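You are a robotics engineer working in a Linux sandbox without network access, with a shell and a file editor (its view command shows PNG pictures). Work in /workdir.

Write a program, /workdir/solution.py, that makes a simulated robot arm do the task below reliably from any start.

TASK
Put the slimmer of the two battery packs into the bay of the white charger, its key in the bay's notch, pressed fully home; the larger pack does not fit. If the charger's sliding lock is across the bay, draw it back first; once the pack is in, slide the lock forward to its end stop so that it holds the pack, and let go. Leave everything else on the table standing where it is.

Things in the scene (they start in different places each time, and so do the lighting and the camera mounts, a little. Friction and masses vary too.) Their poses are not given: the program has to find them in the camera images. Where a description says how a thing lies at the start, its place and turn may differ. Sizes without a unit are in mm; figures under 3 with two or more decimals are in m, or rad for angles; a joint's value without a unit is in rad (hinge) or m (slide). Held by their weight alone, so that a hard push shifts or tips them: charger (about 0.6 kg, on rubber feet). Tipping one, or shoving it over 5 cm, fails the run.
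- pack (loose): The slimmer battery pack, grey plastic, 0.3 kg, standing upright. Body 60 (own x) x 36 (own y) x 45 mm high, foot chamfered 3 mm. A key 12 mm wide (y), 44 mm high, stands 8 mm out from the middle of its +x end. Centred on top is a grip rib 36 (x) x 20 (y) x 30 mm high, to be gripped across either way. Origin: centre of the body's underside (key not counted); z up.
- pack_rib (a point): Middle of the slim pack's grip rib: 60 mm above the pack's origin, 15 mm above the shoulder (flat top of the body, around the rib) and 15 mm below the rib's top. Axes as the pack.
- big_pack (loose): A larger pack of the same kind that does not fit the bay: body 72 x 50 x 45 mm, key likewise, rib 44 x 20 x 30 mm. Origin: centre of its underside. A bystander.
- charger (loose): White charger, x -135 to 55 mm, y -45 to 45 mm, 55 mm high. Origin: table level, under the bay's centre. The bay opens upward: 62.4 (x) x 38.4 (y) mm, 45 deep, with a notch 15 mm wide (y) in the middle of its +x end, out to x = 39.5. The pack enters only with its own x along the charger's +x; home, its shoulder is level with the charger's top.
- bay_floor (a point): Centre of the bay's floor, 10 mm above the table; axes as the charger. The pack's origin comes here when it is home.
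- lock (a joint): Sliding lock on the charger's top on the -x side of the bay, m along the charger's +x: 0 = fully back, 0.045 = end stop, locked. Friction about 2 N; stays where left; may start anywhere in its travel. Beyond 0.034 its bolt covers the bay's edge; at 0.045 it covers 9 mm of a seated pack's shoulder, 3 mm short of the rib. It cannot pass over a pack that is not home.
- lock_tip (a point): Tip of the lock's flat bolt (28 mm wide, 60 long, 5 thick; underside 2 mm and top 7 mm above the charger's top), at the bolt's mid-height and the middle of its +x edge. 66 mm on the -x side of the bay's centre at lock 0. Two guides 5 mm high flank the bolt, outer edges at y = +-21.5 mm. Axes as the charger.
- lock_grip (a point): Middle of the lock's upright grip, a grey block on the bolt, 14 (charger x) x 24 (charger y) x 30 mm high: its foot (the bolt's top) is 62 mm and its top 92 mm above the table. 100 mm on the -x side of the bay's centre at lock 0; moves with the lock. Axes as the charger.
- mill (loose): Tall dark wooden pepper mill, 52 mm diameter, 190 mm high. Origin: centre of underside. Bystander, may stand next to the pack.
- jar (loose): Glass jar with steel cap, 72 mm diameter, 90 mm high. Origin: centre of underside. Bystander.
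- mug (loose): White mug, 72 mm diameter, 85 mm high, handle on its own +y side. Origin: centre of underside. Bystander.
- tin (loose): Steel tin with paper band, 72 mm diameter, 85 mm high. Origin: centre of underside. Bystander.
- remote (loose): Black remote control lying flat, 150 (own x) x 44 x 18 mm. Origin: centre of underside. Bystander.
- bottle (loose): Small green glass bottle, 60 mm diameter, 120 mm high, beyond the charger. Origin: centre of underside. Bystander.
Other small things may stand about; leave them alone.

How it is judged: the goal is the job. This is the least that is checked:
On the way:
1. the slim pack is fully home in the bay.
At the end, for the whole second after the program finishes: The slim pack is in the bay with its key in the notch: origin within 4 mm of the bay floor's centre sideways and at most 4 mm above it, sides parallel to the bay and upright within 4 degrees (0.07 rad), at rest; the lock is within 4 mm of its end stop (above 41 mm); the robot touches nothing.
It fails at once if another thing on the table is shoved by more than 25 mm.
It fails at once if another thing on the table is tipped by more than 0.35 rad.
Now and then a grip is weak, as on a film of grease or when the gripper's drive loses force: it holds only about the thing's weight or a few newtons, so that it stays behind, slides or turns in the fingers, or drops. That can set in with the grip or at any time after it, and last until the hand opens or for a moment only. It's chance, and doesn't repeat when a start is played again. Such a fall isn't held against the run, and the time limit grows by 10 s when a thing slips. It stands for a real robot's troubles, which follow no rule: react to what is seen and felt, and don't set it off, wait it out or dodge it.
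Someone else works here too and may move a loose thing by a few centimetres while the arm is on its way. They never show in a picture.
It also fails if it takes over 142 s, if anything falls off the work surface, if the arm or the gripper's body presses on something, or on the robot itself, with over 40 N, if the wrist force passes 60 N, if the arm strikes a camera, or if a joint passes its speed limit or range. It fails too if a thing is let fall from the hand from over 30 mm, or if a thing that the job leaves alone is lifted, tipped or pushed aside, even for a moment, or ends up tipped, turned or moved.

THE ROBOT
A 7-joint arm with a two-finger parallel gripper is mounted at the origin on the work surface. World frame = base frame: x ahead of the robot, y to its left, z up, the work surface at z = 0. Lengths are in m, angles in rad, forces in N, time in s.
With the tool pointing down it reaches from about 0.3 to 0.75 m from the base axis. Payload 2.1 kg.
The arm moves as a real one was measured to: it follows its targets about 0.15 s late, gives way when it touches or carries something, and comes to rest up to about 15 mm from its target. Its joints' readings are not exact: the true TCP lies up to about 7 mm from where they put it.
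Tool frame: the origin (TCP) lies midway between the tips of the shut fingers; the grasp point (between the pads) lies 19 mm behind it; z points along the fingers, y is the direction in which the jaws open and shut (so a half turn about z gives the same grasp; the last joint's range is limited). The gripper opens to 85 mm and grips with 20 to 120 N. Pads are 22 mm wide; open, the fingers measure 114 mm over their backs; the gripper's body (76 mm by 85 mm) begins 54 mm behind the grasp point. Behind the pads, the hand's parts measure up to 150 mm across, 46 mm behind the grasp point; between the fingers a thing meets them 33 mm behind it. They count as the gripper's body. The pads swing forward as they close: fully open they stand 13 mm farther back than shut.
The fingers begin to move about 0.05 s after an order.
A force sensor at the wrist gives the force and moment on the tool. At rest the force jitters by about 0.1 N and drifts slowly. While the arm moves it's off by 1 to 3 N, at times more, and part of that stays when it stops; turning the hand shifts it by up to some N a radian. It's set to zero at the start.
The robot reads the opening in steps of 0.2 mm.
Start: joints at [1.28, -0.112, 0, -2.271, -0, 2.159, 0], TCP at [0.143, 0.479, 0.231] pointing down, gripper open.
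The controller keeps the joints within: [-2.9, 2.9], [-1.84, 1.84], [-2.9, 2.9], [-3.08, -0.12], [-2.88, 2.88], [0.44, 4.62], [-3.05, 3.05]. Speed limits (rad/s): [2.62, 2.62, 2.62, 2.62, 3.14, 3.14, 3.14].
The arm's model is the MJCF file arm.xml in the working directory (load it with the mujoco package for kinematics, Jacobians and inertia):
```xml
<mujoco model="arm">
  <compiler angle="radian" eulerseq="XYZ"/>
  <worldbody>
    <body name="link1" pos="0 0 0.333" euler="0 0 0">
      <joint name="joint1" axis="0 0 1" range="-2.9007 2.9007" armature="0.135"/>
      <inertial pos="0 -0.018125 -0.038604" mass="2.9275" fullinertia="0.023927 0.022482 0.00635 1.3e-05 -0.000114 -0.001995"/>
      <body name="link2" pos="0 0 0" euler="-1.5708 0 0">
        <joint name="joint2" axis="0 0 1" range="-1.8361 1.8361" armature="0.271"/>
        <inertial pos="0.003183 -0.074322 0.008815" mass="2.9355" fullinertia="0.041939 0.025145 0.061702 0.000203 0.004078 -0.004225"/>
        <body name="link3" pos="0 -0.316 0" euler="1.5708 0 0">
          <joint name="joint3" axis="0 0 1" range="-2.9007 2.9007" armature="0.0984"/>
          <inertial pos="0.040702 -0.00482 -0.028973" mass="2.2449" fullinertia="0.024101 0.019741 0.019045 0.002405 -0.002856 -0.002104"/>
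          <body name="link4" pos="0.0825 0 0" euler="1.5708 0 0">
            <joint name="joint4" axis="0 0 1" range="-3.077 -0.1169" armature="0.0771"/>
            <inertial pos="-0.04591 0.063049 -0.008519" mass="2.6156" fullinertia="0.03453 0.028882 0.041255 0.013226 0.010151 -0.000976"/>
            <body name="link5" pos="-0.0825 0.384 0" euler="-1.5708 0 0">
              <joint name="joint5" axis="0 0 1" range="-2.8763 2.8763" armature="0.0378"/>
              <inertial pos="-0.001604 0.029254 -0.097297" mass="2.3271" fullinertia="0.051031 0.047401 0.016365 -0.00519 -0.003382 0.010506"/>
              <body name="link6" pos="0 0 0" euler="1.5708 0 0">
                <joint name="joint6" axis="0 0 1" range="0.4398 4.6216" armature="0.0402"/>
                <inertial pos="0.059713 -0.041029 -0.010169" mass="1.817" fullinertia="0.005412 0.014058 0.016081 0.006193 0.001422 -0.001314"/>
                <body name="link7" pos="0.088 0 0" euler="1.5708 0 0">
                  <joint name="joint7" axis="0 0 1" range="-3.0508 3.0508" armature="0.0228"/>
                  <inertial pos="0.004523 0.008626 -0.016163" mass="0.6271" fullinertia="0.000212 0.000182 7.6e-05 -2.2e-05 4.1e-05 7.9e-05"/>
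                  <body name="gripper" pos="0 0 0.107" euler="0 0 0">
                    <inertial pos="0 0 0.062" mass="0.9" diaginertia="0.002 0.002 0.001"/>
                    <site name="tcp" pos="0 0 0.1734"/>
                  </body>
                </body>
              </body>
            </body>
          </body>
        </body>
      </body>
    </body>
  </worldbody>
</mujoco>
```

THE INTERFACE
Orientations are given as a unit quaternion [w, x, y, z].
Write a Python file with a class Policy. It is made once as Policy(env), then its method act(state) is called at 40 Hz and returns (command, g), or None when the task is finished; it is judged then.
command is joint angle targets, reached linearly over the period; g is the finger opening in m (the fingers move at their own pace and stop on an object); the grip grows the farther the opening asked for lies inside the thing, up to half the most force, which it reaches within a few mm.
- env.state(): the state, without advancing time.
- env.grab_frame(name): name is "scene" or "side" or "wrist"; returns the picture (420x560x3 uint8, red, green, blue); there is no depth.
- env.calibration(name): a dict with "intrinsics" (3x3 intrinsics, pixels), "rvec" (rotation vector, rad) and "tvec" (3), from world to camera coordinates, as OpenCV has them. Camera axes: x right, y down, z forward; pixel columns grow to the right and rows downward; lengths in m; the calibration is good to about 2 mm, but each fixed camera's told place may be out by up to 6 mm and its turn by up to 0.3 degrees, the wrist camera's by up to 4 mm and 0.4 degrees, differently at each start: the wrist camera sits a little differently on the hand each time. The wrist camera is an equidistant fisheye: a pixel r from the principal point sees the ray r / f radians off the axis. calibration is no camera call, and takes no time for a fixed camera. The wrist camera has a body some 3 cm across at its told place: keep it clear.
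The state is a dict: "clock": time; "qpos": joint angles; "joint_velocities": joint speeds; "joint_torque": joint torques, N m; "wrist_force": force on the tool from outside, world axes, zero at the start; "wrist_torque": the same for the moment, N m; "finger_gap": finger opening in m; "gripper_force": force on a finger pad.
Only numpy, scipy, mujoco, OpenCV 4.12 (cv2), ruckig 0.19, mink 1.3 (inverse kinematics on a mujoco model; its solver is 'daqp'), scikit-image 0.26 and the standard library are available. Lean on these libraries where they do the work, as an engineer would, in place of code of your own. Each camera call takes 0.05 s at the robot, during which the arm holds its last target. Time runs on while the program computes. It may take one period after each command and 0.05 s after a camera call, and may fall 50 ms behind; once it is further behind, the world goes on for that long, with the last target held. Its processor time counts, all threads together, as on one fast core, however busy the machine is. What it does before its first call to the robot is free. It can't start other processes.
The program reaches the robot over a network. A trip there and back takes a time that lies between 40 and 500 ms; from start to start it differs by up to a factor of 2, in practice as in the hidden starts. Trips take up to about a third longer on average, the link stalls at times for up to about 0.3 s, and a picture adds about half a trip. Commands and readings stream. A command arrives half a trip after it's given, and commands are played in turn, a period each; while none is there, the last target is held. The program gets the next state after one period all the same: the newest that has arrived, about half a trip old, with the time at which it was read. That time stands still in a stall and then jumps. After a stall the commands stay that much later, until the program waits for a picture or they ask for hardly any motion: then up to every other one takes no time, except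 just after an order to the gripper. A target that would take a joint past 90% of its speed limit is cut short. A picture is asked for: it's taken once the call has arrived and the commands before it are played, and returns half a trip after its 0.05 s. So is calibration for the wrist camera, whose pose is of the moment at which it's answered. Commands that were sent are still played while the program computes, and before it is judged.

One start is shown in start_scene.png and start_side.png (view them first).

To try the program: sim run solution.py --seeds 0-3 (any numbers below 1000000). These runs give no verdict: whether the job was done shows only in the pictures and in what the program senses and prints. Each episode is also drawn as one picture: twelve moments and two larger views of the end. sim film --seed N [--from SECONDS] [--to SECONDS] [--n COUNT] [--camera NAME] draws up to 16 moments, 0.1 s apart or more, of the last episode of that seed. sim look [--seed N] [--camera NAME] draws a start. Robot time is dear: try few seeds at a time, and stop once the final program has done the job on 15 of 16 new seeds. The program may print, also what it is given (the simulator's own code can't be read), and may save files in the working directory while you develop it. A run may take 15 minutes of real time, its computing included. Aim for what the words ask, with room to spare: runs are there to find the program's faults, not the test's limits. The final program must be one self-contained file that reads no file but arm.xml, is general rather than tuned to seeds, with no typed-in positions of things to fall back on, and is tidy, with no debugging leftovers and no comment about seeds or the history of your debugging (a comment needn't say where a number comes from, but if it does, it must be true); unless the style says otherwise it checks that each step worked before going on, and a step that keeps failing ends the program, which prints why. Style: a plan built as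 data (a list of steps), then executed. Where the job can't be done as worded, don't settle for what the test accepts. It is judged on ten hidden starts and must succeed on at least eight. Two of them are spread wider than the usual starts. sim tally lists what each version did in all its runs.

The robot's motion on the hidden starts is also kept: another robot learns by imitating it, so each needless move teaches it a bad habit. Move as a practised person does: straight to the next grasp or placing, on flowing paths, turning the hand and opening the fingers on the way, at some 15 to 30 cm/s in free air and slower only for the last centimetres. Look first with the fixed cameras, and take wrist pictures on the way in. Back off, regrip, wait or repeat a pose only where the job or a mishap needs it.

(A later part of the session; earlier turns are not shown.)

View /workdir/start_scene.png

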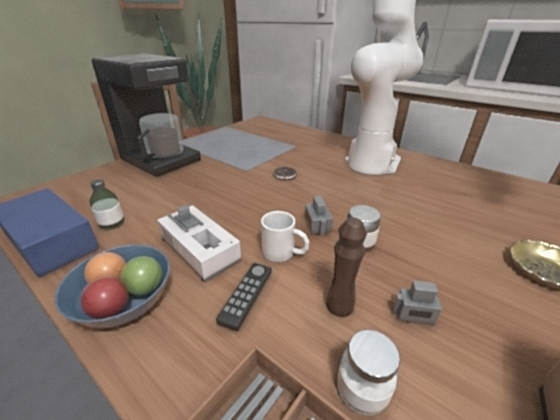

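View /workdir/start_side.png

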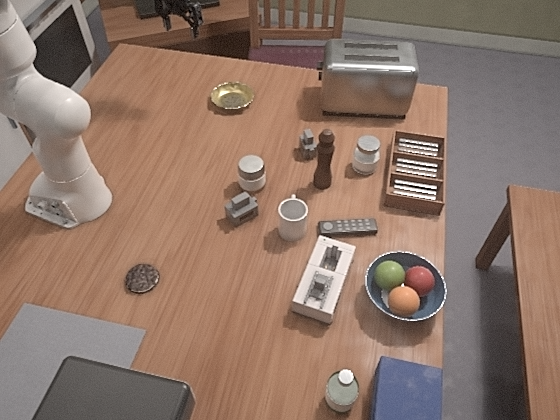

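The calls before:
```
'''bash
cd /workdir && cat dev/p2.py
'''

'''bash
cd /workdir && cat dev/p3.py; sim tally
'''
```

```text


# ---------------------------------------------------------------- paths
# The hand's place is six numbers: the TCP, the tilt from pointing down (x, y), and the yaw.

DOWN = np.diag([1.0, -1.0, -1.0])
TRAVEL, APPROACH, SLIDE, INSERT = 0.27, 0.13, 0.07, 0.04  # m/s
ACCELERATION, TURN_RATE, TURN_ACCELERATION, JERK_TIME = 0.9, 1.8, 5.0, 0.15
SAFE_HEIGHT = JAR_HEIGHT + 24 * MM  # of whatever is lowest, on a way across the table
WRIST_RANGE = 2.8


def pose_at(place):
    return Pose(rot([*place[3:5], 0]) @ rot_z(place[5]) @ DOWN, place[:3].copy())


def place_of(hand):
    """The hand's place, its yaw taken so that the last joint is within half a turn of its middle."""
    upright = Pose(hand.R @ DOWN, hand.p)
    tilt = np.cross(UP, upright.R[:, 2]) / np.sinc(upright.tilt / math.pi)
    yaw = Pose(rot(-tilt) @ upright.R, hand.p).yaw
    bearing = math.atan2(hand.p[1], hand.p[0])
    return np.r_[hand.p, tilt[:2], bearing + wrap(yaw - bearing)]


def slanted(place):
    return np.linalg.norm(place[3:5]) > 10 * DEG


def at_height(place, z):
    return np.r_[place[:2], z, place[3:]]


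@dataclass
class Leg:
    goal: np.ndarray
    speed: float
    lead: float = None  # how far it may get before the leg before it ends; None rounds the corner


def progress(change, speed):
    """A jerk-limited run from 0 to 1, one value per period."""
    length, angle = np.linalg.norm(change[:3]) + 1e-6, np.linalg.norm(change[3:]) + 1e-6
    job, run = ruckig.InputParameter(1), ruckig.Trajectory(1)
    acceleration = min(ACCELERATION / length, TURN_ACCELERATION / angle, 100.0)
    job.current_position, job.target_position = [0.0], [1.0]
    job.max_velocity = [min(speed / length, TURN_RATE / angle, 100.0)]
    job.max_acceleration, job.max_jerk = [acceleration], [acceleration / JERK_TIME]
    ruckig.Ruckig(1).calculate(job, run)
    return np.array([run.at_time(t)[0][0] for t in np.linspace(0, run.duration, math.ceil(run.duration / PERIOD) + 1)])


def blend(start, legs):
    """The places, one per period, of straight legs that flow into one another."""
    runs, here, end, braking = [], start, 0, 0
    for leg in legs:
        change = leg.goal - here
        if np.abs(change).max() < 1e-5:
            continue
        share = progress(change, leg.speed)
        ramp = int(np.argmax(np.diff(share) > 0.97 * np.diff(share).max()))
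        if leg.lead is None:
            overlap = min(ramp, braking)
        else:
            overlap = min(np.searchsorted(share * np.linalg.norm(change[:3]), leg.lead), len(share) - 1, end)
        runs.append((end - overlap, share, change))
        here, end, braking = leg.goal, end - overlap + len(share) - 1, ramp
    ticks = np.arange(end + 1)
    path = np.tile(start, (end + 1, 1))
    for begin, share, change in runs:
        path += np.outer(share[np.clip(ticks - begin, 0, len(share) - 1)], change)
    return path


def clearance(places, solids, balls):
    """For each place of the hand, the distance of its boxes from balls (x, y, z, radius)."""
    gaps = []
    for place in places:
        centres = pose_at(place).inv()(balls[:, :3])[:, None]
        outside = np.maximum(np.maximum(solids[:, 0] - centres, centres - solids[:, 1]), 0)
        gaps.append((np.linalg.norm(outside, axis=2) - balls[:, 3:]).min())
    return np.array(gaps)


def route(start, goal, solids, mill):
    """The shortest legs to the goal that pass over the low things, and around or over the mill."""
    if np.linalg.norm(goal[:2] - start[:2]) < 25 * MM and np.abs(goal[3:] - start[3:]).max() < 0.3:
        return [Leg(goal, TRAVEL)]
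    hang = max(-(corners(solids) @ pose_at(place).R[2]).min() for place in (start, (start + goal) / 2, goal))
    low, high = SAFE_HEIGHT + hang, MILL_HEIGHT + 40 * MM + hang
    sideways = np.r_[np.cross(UP, goal[:3] - start[:3]), 0, 0, 0]
    sideways /= np.linalg.norm(sideways) + 1e-9
    options = []
    for first, last, bow in itertools.product((low, high), (low, high), (0, 0.04, -0.04, 0.08, -0.08, 0.14, -0.14)):
        a, b = (place if place[2] > z - 5 * MM else at_height(place, z) for place, z in ((start, first), (goal, last)))
        points = np.array([start, a, *([(a + b) / 2 + bow * sideways] if bow else []), b, goal])
        if not bow or 0.3 < np.linalg.norm(points[2, :2]) < 0.75:
            options.append((np.linalg.norm(np.diff(points[:, :3], axis=0), axis=1).sum() + 0.3 * abs(bow), points))
    wanted = min(35 * MM, *(clearance([start, goal], solids, mill) - 2 * MM))
    tried = []
    for _, points in sorted(options, key=lambda option: option[0]):
        legs = [Leg(point, TRAVEL) for point in points[1:]]
        tried.append((clearance(blend(start, legs)[::3], solids, mill).min(), legs))
        if tried[-1][0] >= wanted:
            break
    return max(tried, key=lambda attempt: attempt[0])[1]


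# ---------------------------------------------------------------- the arm

class Arm:
    """Turns places of the hand into joint targets that offset the arm's lag, friction and load."""
    # The arm's controller, fitted to its measured torques: springs and dampers at the joints and at the flange.
    JOINT_SPRING, JOINT_DAMPER = np.diag([40.0, 30, 50, 25, 35, 25, 10]), np.diag([4.0, 6, 5, 5, 3, 2, 1])
    FLANGE_SPRING, FLANGE_DAMPER = np.diag(np.repeat([750.0, 15], 3)), np.diag(np.repeat([37.0, 2], 3))
    FRICTION = np.array([0.68, 1.15, 0.76, 0.9, 0.81, 0.92, 0.49])
    TOP_SPEED = np.array([1.0, 1.0, 1.0, 1.2, 1.4, 1.4, 2.2])  # well inside the joints' limits
    # True joint angles less their readings, fitted so that the wrist camera agrees with the fixed ones.
    ZERO_ERROR = np.array([0.16, 0.31, 0.21, 0.28, 0.86, -0.49, -1.98]) * DEG

    def __init__(self):
        self.model = mujoco.MjModel.from_xml_path("arm.xml")
        self.data = mujoco.MjData(self.model)
        self.configuration = mink.Configuration(self.model)
        self.tool_task = mink.FrameTask("tcp", "site", position_cost=1.0, orientation_cost=0.5)
        self.elbow_task = mink.DampingTask(self.model, cost=np.array([1, 1, 1000, 1, 1, 1, 1]) * 1e-3)
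        # Learnt while moving: friction (7), torque offsets (7), the hand's extra weight and its
        # two moments, and the pack's weight.
        self.learnt = np.r_[self.FRICTION, 0.18, -0.2, 0, -0.2, 0, 0, 0, 2.7, -0.17, 0.02, 2.9]
        self.doubt = np.diag(np.r_[0.2 * self.FRICTION, np.full(7, 0.2), 1.0, 0.05, 0.05, 0.5] ** 2)
        self.drift = np.diag(np.r_[0.003 * self.FRICTION, 0.008 * self.FRICTION, 0, 0, 0, 0] ** 2)
        self.direction = np.zeros(7)
        self.readings = []

    def _set(self, q, speed=0.0):
        """Pose the model; returns the flange's Jacobian."""
        self.data.qpos[:], self.data.qvel[:] = q, speed
        mujoco.mj_forward(self.model, self.data)
        jacobian = np.zeros((6, 7))
        mujoco.mj_jacBody(self.model, self.data, jacobian[:3], jacobian[3:], self.model.body("gripper").id)
        return jacobian

    def _inertial(self, acceleration):
        torque = np.zeros(7)
        mujoco.mj_mulM(self.model, self.data, torque, acceleration)
        return torque

    def _terms(self, jacobian, direction, carried):
        """The joint torques per unit of each learnt number."""
        axes = self.data.site_xmat[0].reshape(3, 3).T[:2]
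        return np.c_[np.diag(direction), np.eye(7), jacobian[2], (np.cross(axes, UP) @ jacobian[3:]).T,
                     carried * jacobian[2]]

    def hand(self, q):
        self._set(q + self.ZERO_ERROR)
        return Pose(self.data.site_xmat[0].reshape(3, 3).copy(), self.data.site_xpos[0].copy())

    def solve(self, place, q):
        hand = pose_at(place)
        self.tool_task.set_target(mink.SE3.from_rotation_and_translation(mink.SO3.from_matrix(hand.R), hand.p))
        self.configuration.update(q + self.ZERO_ERROR)
        for _ in range(2):
            speed = mink.solve_ik(self.configuration, [self.tool_task, self.elbow_task], 1.0, "daqp", 1e-8)
            self.configuration.integrate_inplace(speed, 1.0)
        return self.configuration.q - self.ZERO_ERROR

    def can_follow(self, path, q):
        """Whether a path is within reach, with the joints inside their ranges and the wrist off its singularity."""
        low, high = self.model.jnt_range.T
        for place in path[(len(path) - 1) % 4::4]:
            q, before = self.solve(place, q), q
            bent = q[3] < -0.7 and q[5] < 3.3
            if not bent or np.minimum(q - low, high - q).min() < 0.05 or np.abs(q - before).max() > 0.7:
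                return False
        return True

    def target(self, before, q, after, carried):
        """The target that takes the arm through three joint positions a period apart."""
        speed, acceleration = (after - before) / (2 * PERIOD), (after - 2 * q + before) / PERIOD ** 2
        self.direction += 0.5 * (np.tanh(speed / 0.0015) - self.direction)
        jacobian = self._set(q)
        spring = self.JOINT_SPRING + jacobian.T @ self.FLANGE_SPRING @ jacobian
        damper = self.JOINT_DAMPER + jacobian.T @ self.FLANGE_DAMPER @ jacobian
        torque = self._inertial(np.clip(acceleration, -7, 7)) + damper @ speed + self._terms(jacobian, self.direction, carried) @ self.learnt
        return q + np.linalg.solve(spring, torque)

    def learn(self, state, carried):
        """One Kalman step from the torques of the joints that are sliding in free air."""
        if self.readings and state["clock"] <= self.readings[-1]["clock"]:
            return
        self.readings = self.readings[-2:] + [state]
        span = state["clock"] - self.readings[0]["clock"]
        if len(self.readings) < 3 or span > 0.1:
            return
        first, now, last = (np.asarray(reading["joint_velocities"]) for reading in self.readings)
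        sliding = (np.minimum(first * now, now * last) > 0.015 ** 2)
        if not sliding.any():
            return
        jacobian = self._set(self.readings[1]["qpos"], now)
        inertial = self._inertial((last - first) / span)
        terms = self._terms(jacobian, np.sign(now), carried)[sliding]
        surprise = (self.readings[1]["joint_torque"] - self.data.qfrc_bias - inertial)[sliding] - terms @ self.learnt
        noise = (0.15 * self.FRICTION + 0.3 * np.abs(inertial) + 0.3 * np.abs(now))[sliding]
        self.doubt = self.doubt + self.drift
        gain = self.doubt @ terms.T @ np.linalg.inv(terms @ self.doubt @ terms.T + np.diag(noise ** 2))
        self.learnt = self.learnt + gain @ np.clip(surprise, -0.5, 0.5)
        self.doubt = self.doubt - gain @ terms @ self.doubt


class Mishap(Exception):
    """A step did not work."""


class Robot:
    """The arm, gripper and cameras behind the link. Its generators yield one command per period."""

    def __init__(self, env):
        self.env, self.arm = env, Arm()
        self.forces = deque(maxlen=5)
        self.observe(env.state())
        self.opening = 85 * MM
        self.carrying, self.carried = False, 0.0
        self.take_stock()
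        self.mount = self.mount_error = self.intrinsics = self.trip = None

    @property
    def hand(self):
        return self.arm.hand(self.state["qpos"])

    @property
    def gap(self):
        return self.state["finger_gap"]

    @property
    def force(self):
        """The force on the tool without its brief knocks, less what it was when the arm last stood free."""
        return np.median(self.forces, 0) - self.tare

    def observe(self, state):
        self.state = state
        self.forces.append(state["wrist_force"])

    def take_stock(self, tare=True):
        """Let the next move begin where the arm really stands."""
        self.q, self.place = np.array(self.state["qpos"]), place_of(self.hand)
        if tare:
            self.tare = np.array(self.state["wrist_force"])

    def _command(self, before, after):
        self.carried += 0.3 * (self.carrying - self.carried)
        return self.arm.target(before, self.q, after, self.carried), self.opening

    def hold(self, seconds, watch=None):
        for _ in range(round(seconds / PERIOD)):
            yield self._command(self.q, self.q)
            if watch:
                watch()

    def move(self, legs, watch=None, free=False):
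        """Follow the legs. The watch may raise a Mishap; in free air the arm then brakes along its path."""
        path = blend(self.place, legs)
        if not self.arm.can_follow(path, self.q):
            raise Mishap("the way is out of the arm's reach")
        ticks = np.arange(len(path))
        before, tick, pace, mishap = self.q, 0.0, 1.0, None
        while tick < ticks[-1] and pace > 0.05:
            step = pace
            while True:
                place = np.array([np.interp(tick + step, ticks, column) for column in path.T])
                after = self.arm.solve(place, self.q)
                haste = np.abs((after - self.q) / (Arm.TOP_SPEED * PERIOD)).max()
                if haste <= 1 or step < 0.02:
                    break
                step /= 1.02 * haste
            tick += step
            yield self._command(before, after)
            before, self.q, self.place = self.q, after, place
            if mishap:
                pace -= 0.1
                continue
            try:
                if watch:
                    watch()
            except Mishap as error:
                if not free:
                    raise
                mishap = error
            if free and not mishap:
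                self.arm.learn(self.state, float(self.carrying))
        if mishap:
            raise mishap

    def catch_up(self, watch=None, extra=0.0):
        """Hold until the readings show the end of the last command: a round trip, and all at rest."""
        until, gaps = self.state["clock"] + self.trip + extra, []
        for _ in range(round(3.0 / PERIOD)):
            yield from self.hold(PERIOD, watch)
            gaps.append(self.gap)
            still = np.abs(self.state["joint_velocities"]).max() < 0.02 and np.ptp(gaps[-4:]) < 0.3 * MM
            if still and self.state["clock"] >= until:
                return

    def _now(self):
        self.observe(self.env.state())
        return self.state["clock"]

    def fixed_views(self):
        views = []
        for name in ("scene", "side"):
            calibration = self.env.calibration(name)
            views.append(View(self.env.grab_frame(name), np.asarray(calibration["intrinsics"]), camera_pose(calibration)))
        return views

    def read_mount(self):
        """Ask where the wrist camera sits; the wait for the answer times the link."""
        asked = self._now()
        calibration = self.env.calibration("wrist")
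        self.trip = float(np.clip(self._now() - asked, 0.05, 0.6)) * 1.15 + 0.05
        told_hand = self.arm.hand(self.state["qpos"] - Arm.ZERO_ERROR)  # the camera's told pose goes by the readings
        self.mount = told_hand.inv() @ camera_pose(calibration)
        self.intrinsics = np.asarray(calibration["intrinsics"])

    def wrist_view(self):
        """A wrist picture, taken as the arm comes to rest. The first one shows how the camera really sits."""
        yield from self.hold(0.1)
        asked = self._now()
        view = View(self.env.grab_frame("wrist"), self.intrinsics, None, fisheye=True)
        self._now()
        for _ in range(round(1.0 / PERIOD)):
            if self.state["clock"] > asked + 0.7 * self.trip and np.abs(self.state["joint_velocities"]).max() < 0.03:
                break
            yield from self.hold(PERIOD)
        self.take_stock()
        self.forces.extend([self.tare] * self.forces.maxlen)
        hand = self.hand
        view.pose = hand @ self.mount
        if self.mount_error is None:
            offset, score = pad_offset(view, hand, self.gap)
            if score > 0.4:
                self.mount_error, self.mount = offset, self.mount.shifted(-offset)
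                view.pose = hand @ self.mount
        view.covers = [(hand, finger_solids(self.gap))]
        return view
```

```text


# ---------------------------------------------------------------- the job

@dataclass
class Grip:
    hand: Pose  # in the thing's frame
    width: float
    opening: float
    bother: float = 0.0  # against other grips, in radians of turning the hand


def standing(pack):
    return pack.tilt < 6 * DEG and pack.p[2] < 9 * MM


def alike(a, b):
    off = a.inv() @ b
    return np.abs(off.p[:2]).max() < 4 * MM and abs(off.p[2]) < 7 * MM and max(off.tilt, abs(off.yaw)) < 6 * DEG


def top_grips(height, across_y, across_x):
    """The four grips from above on an upright block; each way across is (width, opening) in mm."""
    return [Grip(Pose(rot_z(k * math.pi / 2) @ DOWN, height * MM * UP), *(np.array(size) * MM), 2.0 * (k % 2))
            for k, size in enumerate([across_y, across_x] * 2)]


def lying(pack):
    return pack.tilt > 65 * DEG


def lying_grips(pack):
    """Grips on a lying pack's rib.

    The slanted ones lean one way now and the other way once the pack stands. The plumb ones fit
    into tighter places, but can only move the pack to where there is room for a slanted one.
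    """
    k = np.abs(pack.R[2, :2]).argmax()
    side, like = np.sign(pack.R[2, k]) * np.eye(3)[k], PACK_GRIPS[k]
    grips = []
    for (lean, depth, bother), hand in itertools.product(((45 * DEG, 2, 0.0), (0.0, 2 + 6 * k, 5.0)), (1, -1)):
        along, jaws = -math.cos(lean) * side - math.sin(lean) * UP, hand * np.cross(side, UP)
        pose = Pose(np.c_[np.cross(jaws, along), jaws, along], (60 * UP - depth * side) * MM)
        grips.append(Grip(pose, like.width, like.opening, bother))
    return grips


PACK_GRIPS = top_grips(52, (20, 46), (36, 58))
LOCK_GRIPS = top_grips(71, (24, 46), (14, 30))
SQUEEZE = 8 * MM
STAND_OFF = Pose.upright(0, 0, -70 * MM)  # from a grip back to where its picture is taken
BAY_DEPTH = 45 * MM
LOCK_BACK, LOCK_CLEAR, LOCK_SHUT = 8 * MM, 30.5 * MM, 42.5 * MM
BUMP, JAM, WEAK_GRIP = 9.0, 12.0, 15.0  # N


class Job:
    """What is known of the table, and the steps of the plan."""

    def __init__(self, robot):
        self.robot = robot
        self.charger = self.lock = self.mill = self.heights = None
        self.pack = self.stand = self.grip = self.held = None  # stand: the free place that the pack came from
        self.lookouts = []  # where to look for the pack if it is not where it should be
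        self.mistaken = []  # poses at which it turned out not to be
        self.lost = self.regrip = self.over_bay = self.lined_up = self.seated = False
        self.jams = 0

    @property
    def loose(self):
        return not (self.robot.carrying or self.seated)

    @property
    def fallen(self):
        return self.loose and lying(self.pack)

    @property
    def in_bay(self):
        return alike(self.charger @ HOME, self.pack)

    @property
    def lock_in_the_way(self):
        return self.loose and self.lock > LOCK_CLEAR

    # ---- choosing grips and ways

    def lock_pose(self, travel):
        return self.charger @ Pose.upright(travel - 100 * MM, 0, 0)

    def heights_with_charger(self):
        body = np.where(within(self.charger, -135, 55, -45, 45), 55 * MM, self.heights)
        return np.where(within(self.lock_pose(self.lock), -7, 7, -12, 12), 92 * MM, body)

    def room(self, place, grip):
        """The open hand's distance at a place from the mill, and from the lower things."""
        solids, distance = hand_solids(grip.opening), np.linalg.norm(GRID - place[:2], axis=2)
        on_charger = within(self.charger, -135, 55, -45, 45).flat[distance.argmin()]
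        heights = self.heights if on_charger else self.heights_with_charger()
        near = (distance < (0.2 if slanted(place) else 0.11)) & (heights > 10 * MM)
        tops = np.c_[GRID[near], heights[near] - 2 * CELL, np.full(near.sum(), 2 * CELL)]
        return clearance([place], solids, self.mill)[0], clearance([place], solids, tops)[0] if near.any() else 1.0

    def clear_spot(self):
        """A place near the pack, in easy reach, with bare table around it."""
        from_mill = np.linalg.norm(GRID - self.mill[0, :2], axis=2) - 2 * MILL_RADIUS
        space = np.minimum(ndimage.distance_transform_edt(self.heights_with_charger() == 0) * CELL, from_mill)
        score = np.minimum(space, 0.11) - 0.1 * np.linalg.norm(GRID - self.pack.p[:2], axis=2)
        score[np.abs(np.linalg.norm(GRID, axis=2) - 0.44) > 0.06] = -1
        return GRID[peaks(score, 1, 0)[0]]

    def cost(self, places, grip):
        """What it costs to take the hand through places: turning, and standing close to other things."""
        robot = self.robot
        cost = grip.bother + np.abs(np.diff([robot.place[5]] + [place[5] for place in places])).sum()
        for place in places:
            if slanted(place):
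                legs = self.way_to(place_of(pose_at(place) @ STAND_OFF)) + [Leg(place, APPROACH)]
                cost += 100 * (not robot.arm.can_follow(blend(robot.place, legs), robot.q))
            cost += 100 * (abs(place[5] - math.atan2(place[1], place[0])) > WRIST_RANGE)
            mill, others = np.array(self.room(place, grip)) / MM
            cost += 0.3 * max(0.0, 28 - mill) + 0.25 * max(0.0, 14 - others)
        return cost

    def choose(self, grips, stations):
        """The best grip with which to take a thing through the stations."""
        return min(grips, key=lambda grip: self.cost([place_of(station @ grip.hand) for station in stations], grip))

    def choose_pack_grip(self):
        if self.fallen:
            self.grip = self.choose(lying_grips(self.pack), [self.pack])
            place = place_of(self.pack @ self.grip.hand)
            if min(self.room(place, self.grip)) < -8 * MM or self.cost([place], self.grip) > 100:
                raise Mishap("the fallen pack's rib is out of reach, or too near other things")
        else:
            self.grip = self.choose(PACK_GRIPS, [self.pack, self.charger @ HOME])
        self.robot.opening = self.grip.opening

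    def way_to(self, goal):
        solids = hand_solids(self.robot.opening)
        if self.robot.carrying:
            pack = self.held(corners(PACK.solids) - [0, 0, 3 * MM])
            solids = np.array([*solids, [pack.min(0), pack.max(0)]])
        return route(self.robot.place, goal, solids, self.mill)

    def way_down(self, hand):
        """From the stand-off at which a picture was taken, across to the right place and in along the fingers."""
        back = max(-hand.inv()(self.robot.place[:3])[2], 40 * MM)
        across = self.way_to(place_of(hand @ Pose.upright(0, 0, -back)))
        return across + [Leg(place_of(hand), APPROACH, lead=back - 45 * MM)]

    # ---- watching and looking

    def watch_bump(self):
        if np.linalg.norm(self.robot.force) > BUMP:
            raise Mishap("the hand met something")

    def watch_hold(self):
        """If the fingers close on nothing, note where the pack may have got to."""
        robot = self.robot
        if robot.gap > self.grip.width - SQUEEZE / 2:
            return
        robot.carrying = self.regrip = self.over_bay = False
        pack = robot.hand @ self.held
        if np.linalg.norm(pack.p - self.pack.p) > 45 * MM or not standing(self.pack):
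            self.lose_pack(pack.p + 0.2 * (robot.place[:3] - robot.hand.p))
        raise Mishap("the pack slipped out of the fingers")

    def lose_pack(self, spot):
        axes = rot_z(self.robot.place[5]).T
        self.lookouts = [spot + np.array([x, y, 0]) * MM @ axes for x, y in ((0, 0), (70, 0), (-30, 70), (-30, -70))]
        self.lost, self.mistaken = True, []

    def doubt_pack(self):
        self.mistaken.append(self.pack)
        self.lost, self.lookouts = True, self.lookouts or [self.pack.p]

    def sight_charger(self, view):
        fit = locate(view, charger_shape(self.lock, 3), self.charger, fan(24, 4), 55 * MM)
        print('  charger', (fit.pose.p * 1e3).round(1), round(fit.pose.yaw / DEG, 1), (fit.pose.R[:2, 2] / DEG).round(1), round(fit.score, 2))  # DEV
        if fit.score < CHARGER_SEEN:
            raise Mishap("the charger does not show in the wrist picture")
        self.charger = fit.pose

    def sight_charger_and_lock(self):
        view = yield from self.robot.wrist_view()
        self.sight_charger(view)
        if self.seated:
            view.covers.append((self.charger @ HOME, PACK.solids))
        self.lock = read_lock([view], [self.charger])
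        print('  lock', self.lock)  # DEV
        return view

    # ---- steps

    def survey(self):
        robot = self.robot
        views = robot.fixed_views()
        if robot.mount is None:
            robot.read_mount()
        charger, self.lock = find_charger(views)
        if charger.score < CHARGER_SEEN:
            raise Mishap("no charger in the fixed cameras' pictures")
        self.charger, mill = charger.pose, find_mill(views)
        self.mill = np.array([[*mill, z, MILL_RADIUS] for z in np.linspace(20 * MM, MILL_HEIGHT - 20 * MM, 11)])
        self.pack, *others = [fit.pose for fit in find_packs(views, self.charger)]
        self.stand, self.lookouts = self.pack, [pose.p for pose in (self.pack, *others)]
        self.heights = height_map(views, mill)
        self.heights[within(self.charger, -150, 70, -57, 57) | within(self.pack, -42, 46, -32, 32)] = 0
        print('  survey', self.charger.p.round(3), round(self.charger.yaw / DEG), 'lock', self.lock, 'pack', self.pack.p.round(3), round(self.pack.yaw / DEG), 'mill', mill, 'trip', self.robot.trip)  # DEV
        yield from ()

    def search_for_pack(self):
        robot = self.robot
        if not self.lookouts:
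            raise Mishap("there is nowhere left to look for the pack")
        spot, facing = self.lookouts.pop(0), rot_z(robot.place[5]) @ DOWN
        goal = place_of(Pose(facing, np.r_[spot[:2], 175 * MM] + 40 * MM * facing[:, 0]))  # the camera over the spot
        robot.opening = 85 * MM
        if clearance([goal], hand_solids(robot.opening), self.mill)[0] < 25 * MM:
            goal[2] = MILL_HEIGHT + 30 * MM
        yield from robot.move(self.way_to(goal), free=True)
        view = yield from robot.wrist_view()
        if np.linalg.norm(spot[:2] - self.charger.p[:2]) < 50 * MM:
            self.sight_charger(view)
        view.covers.append((self.charger, CHARGER_WALLS))
        fits = [fit for fit in locate_dropped(view, spot, self.charger, np.float32(self.heights > 0))
                if not any(alike(fit.pose, pose) for pose in self.mistaken)]
        if not fits:
            raise Mishap("the pack is not here")
        fit = best(fits)  # DEV
        print('  found', (fit.pose.p * 1e3).round(1), fit.pose.R[2].round(2), round(fit.pose.yaw / DEG), round(fit.score, 2))  # DEV
        self.pack, self.lost = best(fits).pose, False
        self.lookouts.insert(0, spot)

    def sight_lock(self):
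        self.grip = self.choose(LOCK_GRIPS, [self.lock_pose(self.lock), self.lock_pose(LOCK_BACK)])
        self.robot.opening = self.grip.opening
        goal = place_of(self.lock_pose(self.lock) @ self.grip.hand @ STAND_OFF)
        yield from self.robot.move(self.way_to(goal), free=True)
        yield from self.sight_charger_and_lock()

    def slide_lock(self, travel):
        """Close the fingers on the lock, slide it and let go."""
        robot = self.robot
        robot.opening = self.grip.width - SQUEEZE
        yield from robot.hold(0.2)
        yield from robot.move([Leg(place_of(self.lock_pose(travel) @ self.grip.hand), SLIDE)])
        robot.opening = self.grip.opening
        yield from robot.hold(0.125)
        self.lock = min(travel, LOCK_STOP)

    def draw_lock(self):
        yield from self.robot.move(self.way_down(self.lock_pose(self.lock) @ self.grip.hand), self.watch_bump)
        yield from self.slide_lock(LOCK_BACK)
        yield from self.sight_charger_and_lock()
        if self.lock > LOCK_CLEAR:
            raise Mishap("the lock did not come back")

    def sight_pack(self):
        robot = self.robot
        self.choose_pack_grip()
        yield from robot.move(self.way_to(place_of(self.pack @ self.grip.hand @ STAND_OFF)), free=True)
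        view = yield from robot.wrist_view()
        if standing(self.pack):
            pose = locate(view, PACK, Pose.upright(*self.pack.p[:2], 0, self.pack.yaw), fan(175, 10), 55 * MM).pose
            poses = [pose, locate(view, PACK, pose, [math.pi], 10 * MM).pose]
        else:
            view.covers.append((self.charger, CHARGER_WALLS))
            poses = [locate(view, PACK, self.pack, fan(8, 4), 15 * MM, spread(3, 2)).pose]
        pose = max(poses, key=lambda pose: likeness(view, pose) + view.match(PACK, pose)[0])
        fit = Fit(pose, 0)  # DEV
        print('  pack', (fit.pose.p * 1e3).round(1), round(fit.pose.yaw / DEG, 1), (fit.pose.R[:2, 2] / DEG).round(1), [round(likeness(view, p), 2) for p in poses], 'mount', (robot.mount_error * 1e3).round(1))  # DEV
        if likeness(view, pose) < PACK_LIKE or standing(pose) and is_big_pack(view, pose):
            self.doubt_pack()
            raise Mishap("the slim pack is not under the hand")
        self.pack = pose

    def grip_pack(self):
        robot, fallen = self.robot, self.fallen
        self.choose_pack_grip()
        yield from robot.move(self.way_down(self.pack @ self.grip.hand), self.watch_bump)
        for _ in range(2):
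            robot.opening = self.grip.width - SQUEEZE
            yield from robot.catch_up(extra=0.2)
            print('  grip', (robot.hand.inv()((self.pack @ self.grip.hand).p) * 1e3).round(1), robot.gap, round(robot.state['gripper_force']), robot.force.round(1), 'room', np.round(self.room(robot.place, self.grip), 3))  # DEV
            if abs(robot.gap - self.grip.width) > 3 * MM:
                if not standing(self.pack):
                    self.doubt_pack()
                raise Mishap("the fingers did not close on the rib")
            if robot.state["gripper_force"] > WEAK_GRIP:
                robot.take_stock(tare=False)
                robot.carrying, self.held, self.regrip = True, self.grip.hand.inv(), fallen
                self.over_bay = self.lined_up = self.in_bay
                if standing(self.pack):
                    self.stand = self.pack
                return
            robot.opening = self.grip.opening
            yield from robot.hold(0.3)
        raise Mishap("the grip stays weak")

    def choose_stand(self):
        """Where to put the pack down: back where it stood, or at a clear spot if it was picked up lying."""
        if not lying(self.pack):
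            return self.stand
        spot, turns = self.clear_spot(), np.arange(0, 360, 30) * DEG
        if self.grip.bother == 0:
            stands = [Pose.upright(*spot, 0, turn) for turn in turns]
            return min(stands, key=lambda pose: self.cost([place_of(pose @ self.held.inv())], self.grip))

        def cost(pose):
            now = self.cost([place_of(pose @ self.held.inv())], self.grip)
            return now + 2 * min(self.cost([place_of(pose @ grip.hand)], grip) for grip in lying_grips(pose)[:2])

        return min((Pose(self.pack.R, np.r_[spot, self.pack.p[2]]).turned(turn) for turn in turns[::2]), key=cost)

    def set_pack_down(self):
        robot, stand = self.robot, self.choose_stand()
        hand = stand @ self.held.inv()
        goal = place_of(hand)
        if np.linalg.norm(robot.place[:2] - goal[:2]) > 15 * MM:
            yield from robot.move(self.way_to(at_height(goal, goal[2] + SAFE_HEIGHT)), self.watch_hold, free=True)
        legs = [Leg(at_height(goal, min(goal[2] + 25 * MM, robot.place[2])), APPROACH), Leg(at_height(goal, goal[2] - 3 * MM), INSERT)]
        yield from robot.move(legs, self.watch_hold)
        yield from robot.hold(0.15)
        robot.opening, robot.carrying = self.grip.opening, False
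        self.pack, self.regrip, self.over_bay = stand, False, False
        yield from robot.hold(0.2)
        yield from robot.move([Leg(place_of(hand @ STAND_OFF), APPROACH)])

    def carry_pack(self):
        robot = self.robot
        if self.regrip:
            raise Mishap("the pack is still not upright")

        def watch():
            self.watch_hold()
            if robot.state["gripper_force"] < WEAK_GRIP and np.linalg.norm(robot.place[:2] - self.stand.p[:2]) < 15 * MM:
                self.regrip = True
                raise Mishap("the grip went weak")

        goal = place_of(self.charger @ Pose.upright(0, 0, SAFE_HEIGHT) @ self.held.inv())
        yield from robot.move(self.way_to(goal), watch, free=True)
        self.over_bay = True

    def line_up(self):
        view = yield from self.robot.wrist_view()
        self.watch_hold()
        hand = self.robot.hand
        fit = locate_held(view, hand, self.held)
        d = (hand @ self.held).inv() @ fit.pose; print('  held', (d.p * 1e3).round(1), Rotation.from_matrix(d.R).as_rotvec(degrees=True).round(1), round(fit.score, 2))  # DEV
        if fit.score < PACK_SEEN:
            self.regrip = True
            raise Mishap("the pack does not sit in the fingers as it should")
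        backwards = abs(((hand @ self.held).inv() @ fit.pose).yaw) > math.pi / 2
        self.held = hand.inv() @ fit.pose
        if backwards:
            self.over_bay, self.stand = False, self.stand.turned(math.pi)
            raise Mishap("the pack's key points the other way")
        view.covers.append((fit.pose, PACK.solids))
        self.sight_charger(view)
        self.lined_up = True

    def insert_pack(self):
        robot = self.robot
        seat = place_of(self.charger @ HOME @ self.held.inv())

        def watch():
            self.watch_hold()
            if np.linalg.norm(robot.force) > JAM and robot.hand.p[2] > seat[2] + 6 * MM:
                raise Mishap("the pack caught on its way into the bay")

        mouth = min(robot.place[2], seat[2] + BAY_DEPTH + 8 * MM)
        self.lined_up = False
        try:
            yield from robot.move([Leg(at_height(seat, robot.place[2]), APPROACH),
                                   Leg(at_height(seat, mouth), APPROACH, lead=12 * MM),
                                   Leg(at_height(seat, seat[2] - 10 * MM), INSERT)], watch)
            yield from robot.catch_up(watch)
            print('  seat', ((robot.hand.p - seat[:3]) * 1e3).round(1), robot.force.round(1))  # DEV
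            if robot.hand.p[2] > seat[2] + 6 * MM:
                raise Mishap("the pack stopped short of the bay's floor")
        except Mishap:
            self.jams += 1
            if robot.carrying and self.jams % 2 == 0:  # the lock may be the cause: free the hand and look at it
                self.regrip, self.lock = True, LOCK_STOP
            raise
        robot.take_stock(tare=False)
        robot.opening, robot.carrying = self.grip.opening, False
        self.pack, self.over_bay, self.seated = self.charger @ HOME, False, True
        yield from robot.hold(0.15)

    def close_lock(self):
        robot = self.robot
        self.grip = self.choose(LOCK_GRIPS, [self.lock_pose(self.lock), self.lock_pose(LOCK_STOP)])
        goal = place_of(self.lock_pose(self.lock) @ self.grip.hand)
        straddling = self.grip.bother == 0 and np.abs(goal[3:] - robot.place[3:]).max() < 0.2 and robot.place[2] < goal[2]
        if straddling:  # the open fingers can pass along both sides of the rib and the lock's grip
            way = [Leg(at_height(robot.place, goal[2]), APPROACH), Leg(goal, APPROACH, lead=8 * MM)]
        else:
            way = self.way_to(at_height(goal, SAFE_HEIGHT)) + [Leg(goal, APPROACH, lead=12 * MM)]

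        def shape_fingers():
            if robot.place[2] > 95 * MM:  # above the rib
                robot.opening = self.grip.opening

        yield from robot.move(way, shape_fingers)
        yield from self.slide_lock(LOCK_STOP + 5 * MM)  # the arm gives way by the excess

    def check_result(self):
        robot = self.robot
        yield from robot.move([Leg(place_of(pose_at(robot.place) @ STAND_OFF), TRAVEL)])
        view = yield from self.sight_charger_and_lock()
        view.covers[1:] = [(self.charger, CHARGER_WALLS), (self.charger, lock_shape(self.lock, 30).solids)]
        fit = locate(view, PACK, self.charger @ HOME, [0], 2.5 * MM, spread(2, 1))
        print('  seated', (self.charger.inv()(fit.pose.p) * 1e3).round(1), round(fit.score, 2))  # DEV
        if fit.score < PACK_SEEN or not alike(self.charger @ HOME, fit.pose):
            self.seated = False
            self.lose_pack(self.charger.p)
            raise Mishap("the pack is not home")
        if self.lock < LOCK_SHUT:
            raise Mishap("the lock is not at its end stop")

    def get_clear(self):
        """After a mishap: free the fingers unless they hold the pack, and rise from whatever they met."""
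        robot = self.robot
        if robot.carrying:
            lowest = (pose_at(robot.place) @ self.held).p[2]
            rise = max(0.0, 80 * MM - lowest) if self.over_bay else 0.0
        else:
            robot.opening = self.grip.opening if self.grip else robot.opening
            rise = max(0.0, SAFE_HEIGHT - robot.place[2])
        yield from robot.move([Leg(at_height(robot.place, robot.place[2] + rise), APPROACH)])


# ---------------------------------------------------------------- the plan

@dataclass
class Step:
    name: str
    run: Callable
    needed: Callable


# After a mishap the plan is run again from the top; each step is skipped unless it is needed.
PLAN = [
    Step("survey the table", Job.survey, lambda job: job.charger is None),
    Step("search for the pack", Job.search_for_pack, lambda job: job.lost),
    *2 * [Step("sight the fallen pack", Job.sight_pack, lambda job: job.fallen),  # to a clear spot, then upright
          Step("grip the fallen pack", Job.grip_pack, lambda job: job.fallen),
          Step("set the pack down", Job.set_pack_down, lambda job: job.regrip)],
    Step("sight the lock", Job.sight_lock, lambda job: job.lock_in_the_way),
    Step("draw the lock back", Job.draw_lock, lambda job: job.lock_in_the_way),
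    Step("sight the pack", Job.sight_pack, lambda job: job.loose and not job.in_bay),
    Step("grip the pack", Job.grip_pack, lambda job: job.loose),
    Step("carry the pack to the bay", Job.carry_pack, lambda job: not (job.seated or job.over_bay)),
    Step("line the pack up", Job.line_up, lambda job: not (job.seated or job.lined_up)),
    Step("press the pack home", Job.insert_pack, lambda job: not job.seated),
    Step("close the lock", Job.close_lock, lambda job: job.lock < LOCK_SHUT),
    Step("check the result", Job.check_result, lambda job: True),
]
TRIES = 4


class Policy:
    def __init__(self, env):
        self.robot = Robot(env)
        self.job = Job(self.robot)
        self.commands = self.execute(PLAN)

    def say(self, text):
        print(f"{self.robot.state['clock']:5.1f} s  {text}")

    def execute(self, plan):
        failures = Counter()
        while True:
            try:
                for step in plan:
                    if step.needed(self.job):
                        self.say(step.name)
                        yield from step.run(self.job)
                self.say("done: the pack is home and locked")
                return
            except Mishap as mishap:
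                self.say(f"mishap: {mishap}")
                failures[step.name] += 1
                yield from self.job.get_clear()
                if failures[step.name] >= TRIES:
                    self.say(f"giving up: '{step.name}' failed {TRIES} times, last because {mishap}")
                    return

    def act(self, state):
        self.robot.observe(state)
        return next(self.commands, None)
version 1, dev/snap.py: 2 runs, on seeds 0-1; peak wrist force 0 N, highest fall 0 mm, largest shift of a thing to be left alone 0 mm
version 2, dev/snap.py: 30 runs, on seeds 2-31; peak wrist force 0 N, highest fall 0 mm, largest shift of a thing to be left alone 0 mm
version 3, dev/sysid.py: 1 runs, on seeds 1; peak wrist force 1 N, highest fall 0 mm, largest shift of a thing to be left alone 0 mm
version 4, dev/logged.py: 3 runs, on seeds 1-3; peak wrist force 20 N, highest fall 0 mm, largest shift of a thing to be left alone 0 mm
version 5, dev/logged.py: 4 runs, on seeds 1-4; peak wrist force 12 N, highest fall 0 mm, largest shift of a thing to be left alone 0 mm
version 6, dev/logged.py: 8 runs, on seeds 5-12; peak wrist force 12 N, highest fall 0 mm, largest shift of a thing to be left alone 0 mm
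version 7, dev/dropper.py: 8 runs, on seeds 13-20; peak wrist force 62 N, highest fall 172 mm, largest shift of a thing to be left alone 290 mm
version 8, dev/dropper.py: 8 runs, on seeds 13-20; peak wrist force 9 N, highest fall 86 mm, largest shift of a thing to be left alone 27 mm
The program as it stands hasn't run.
```

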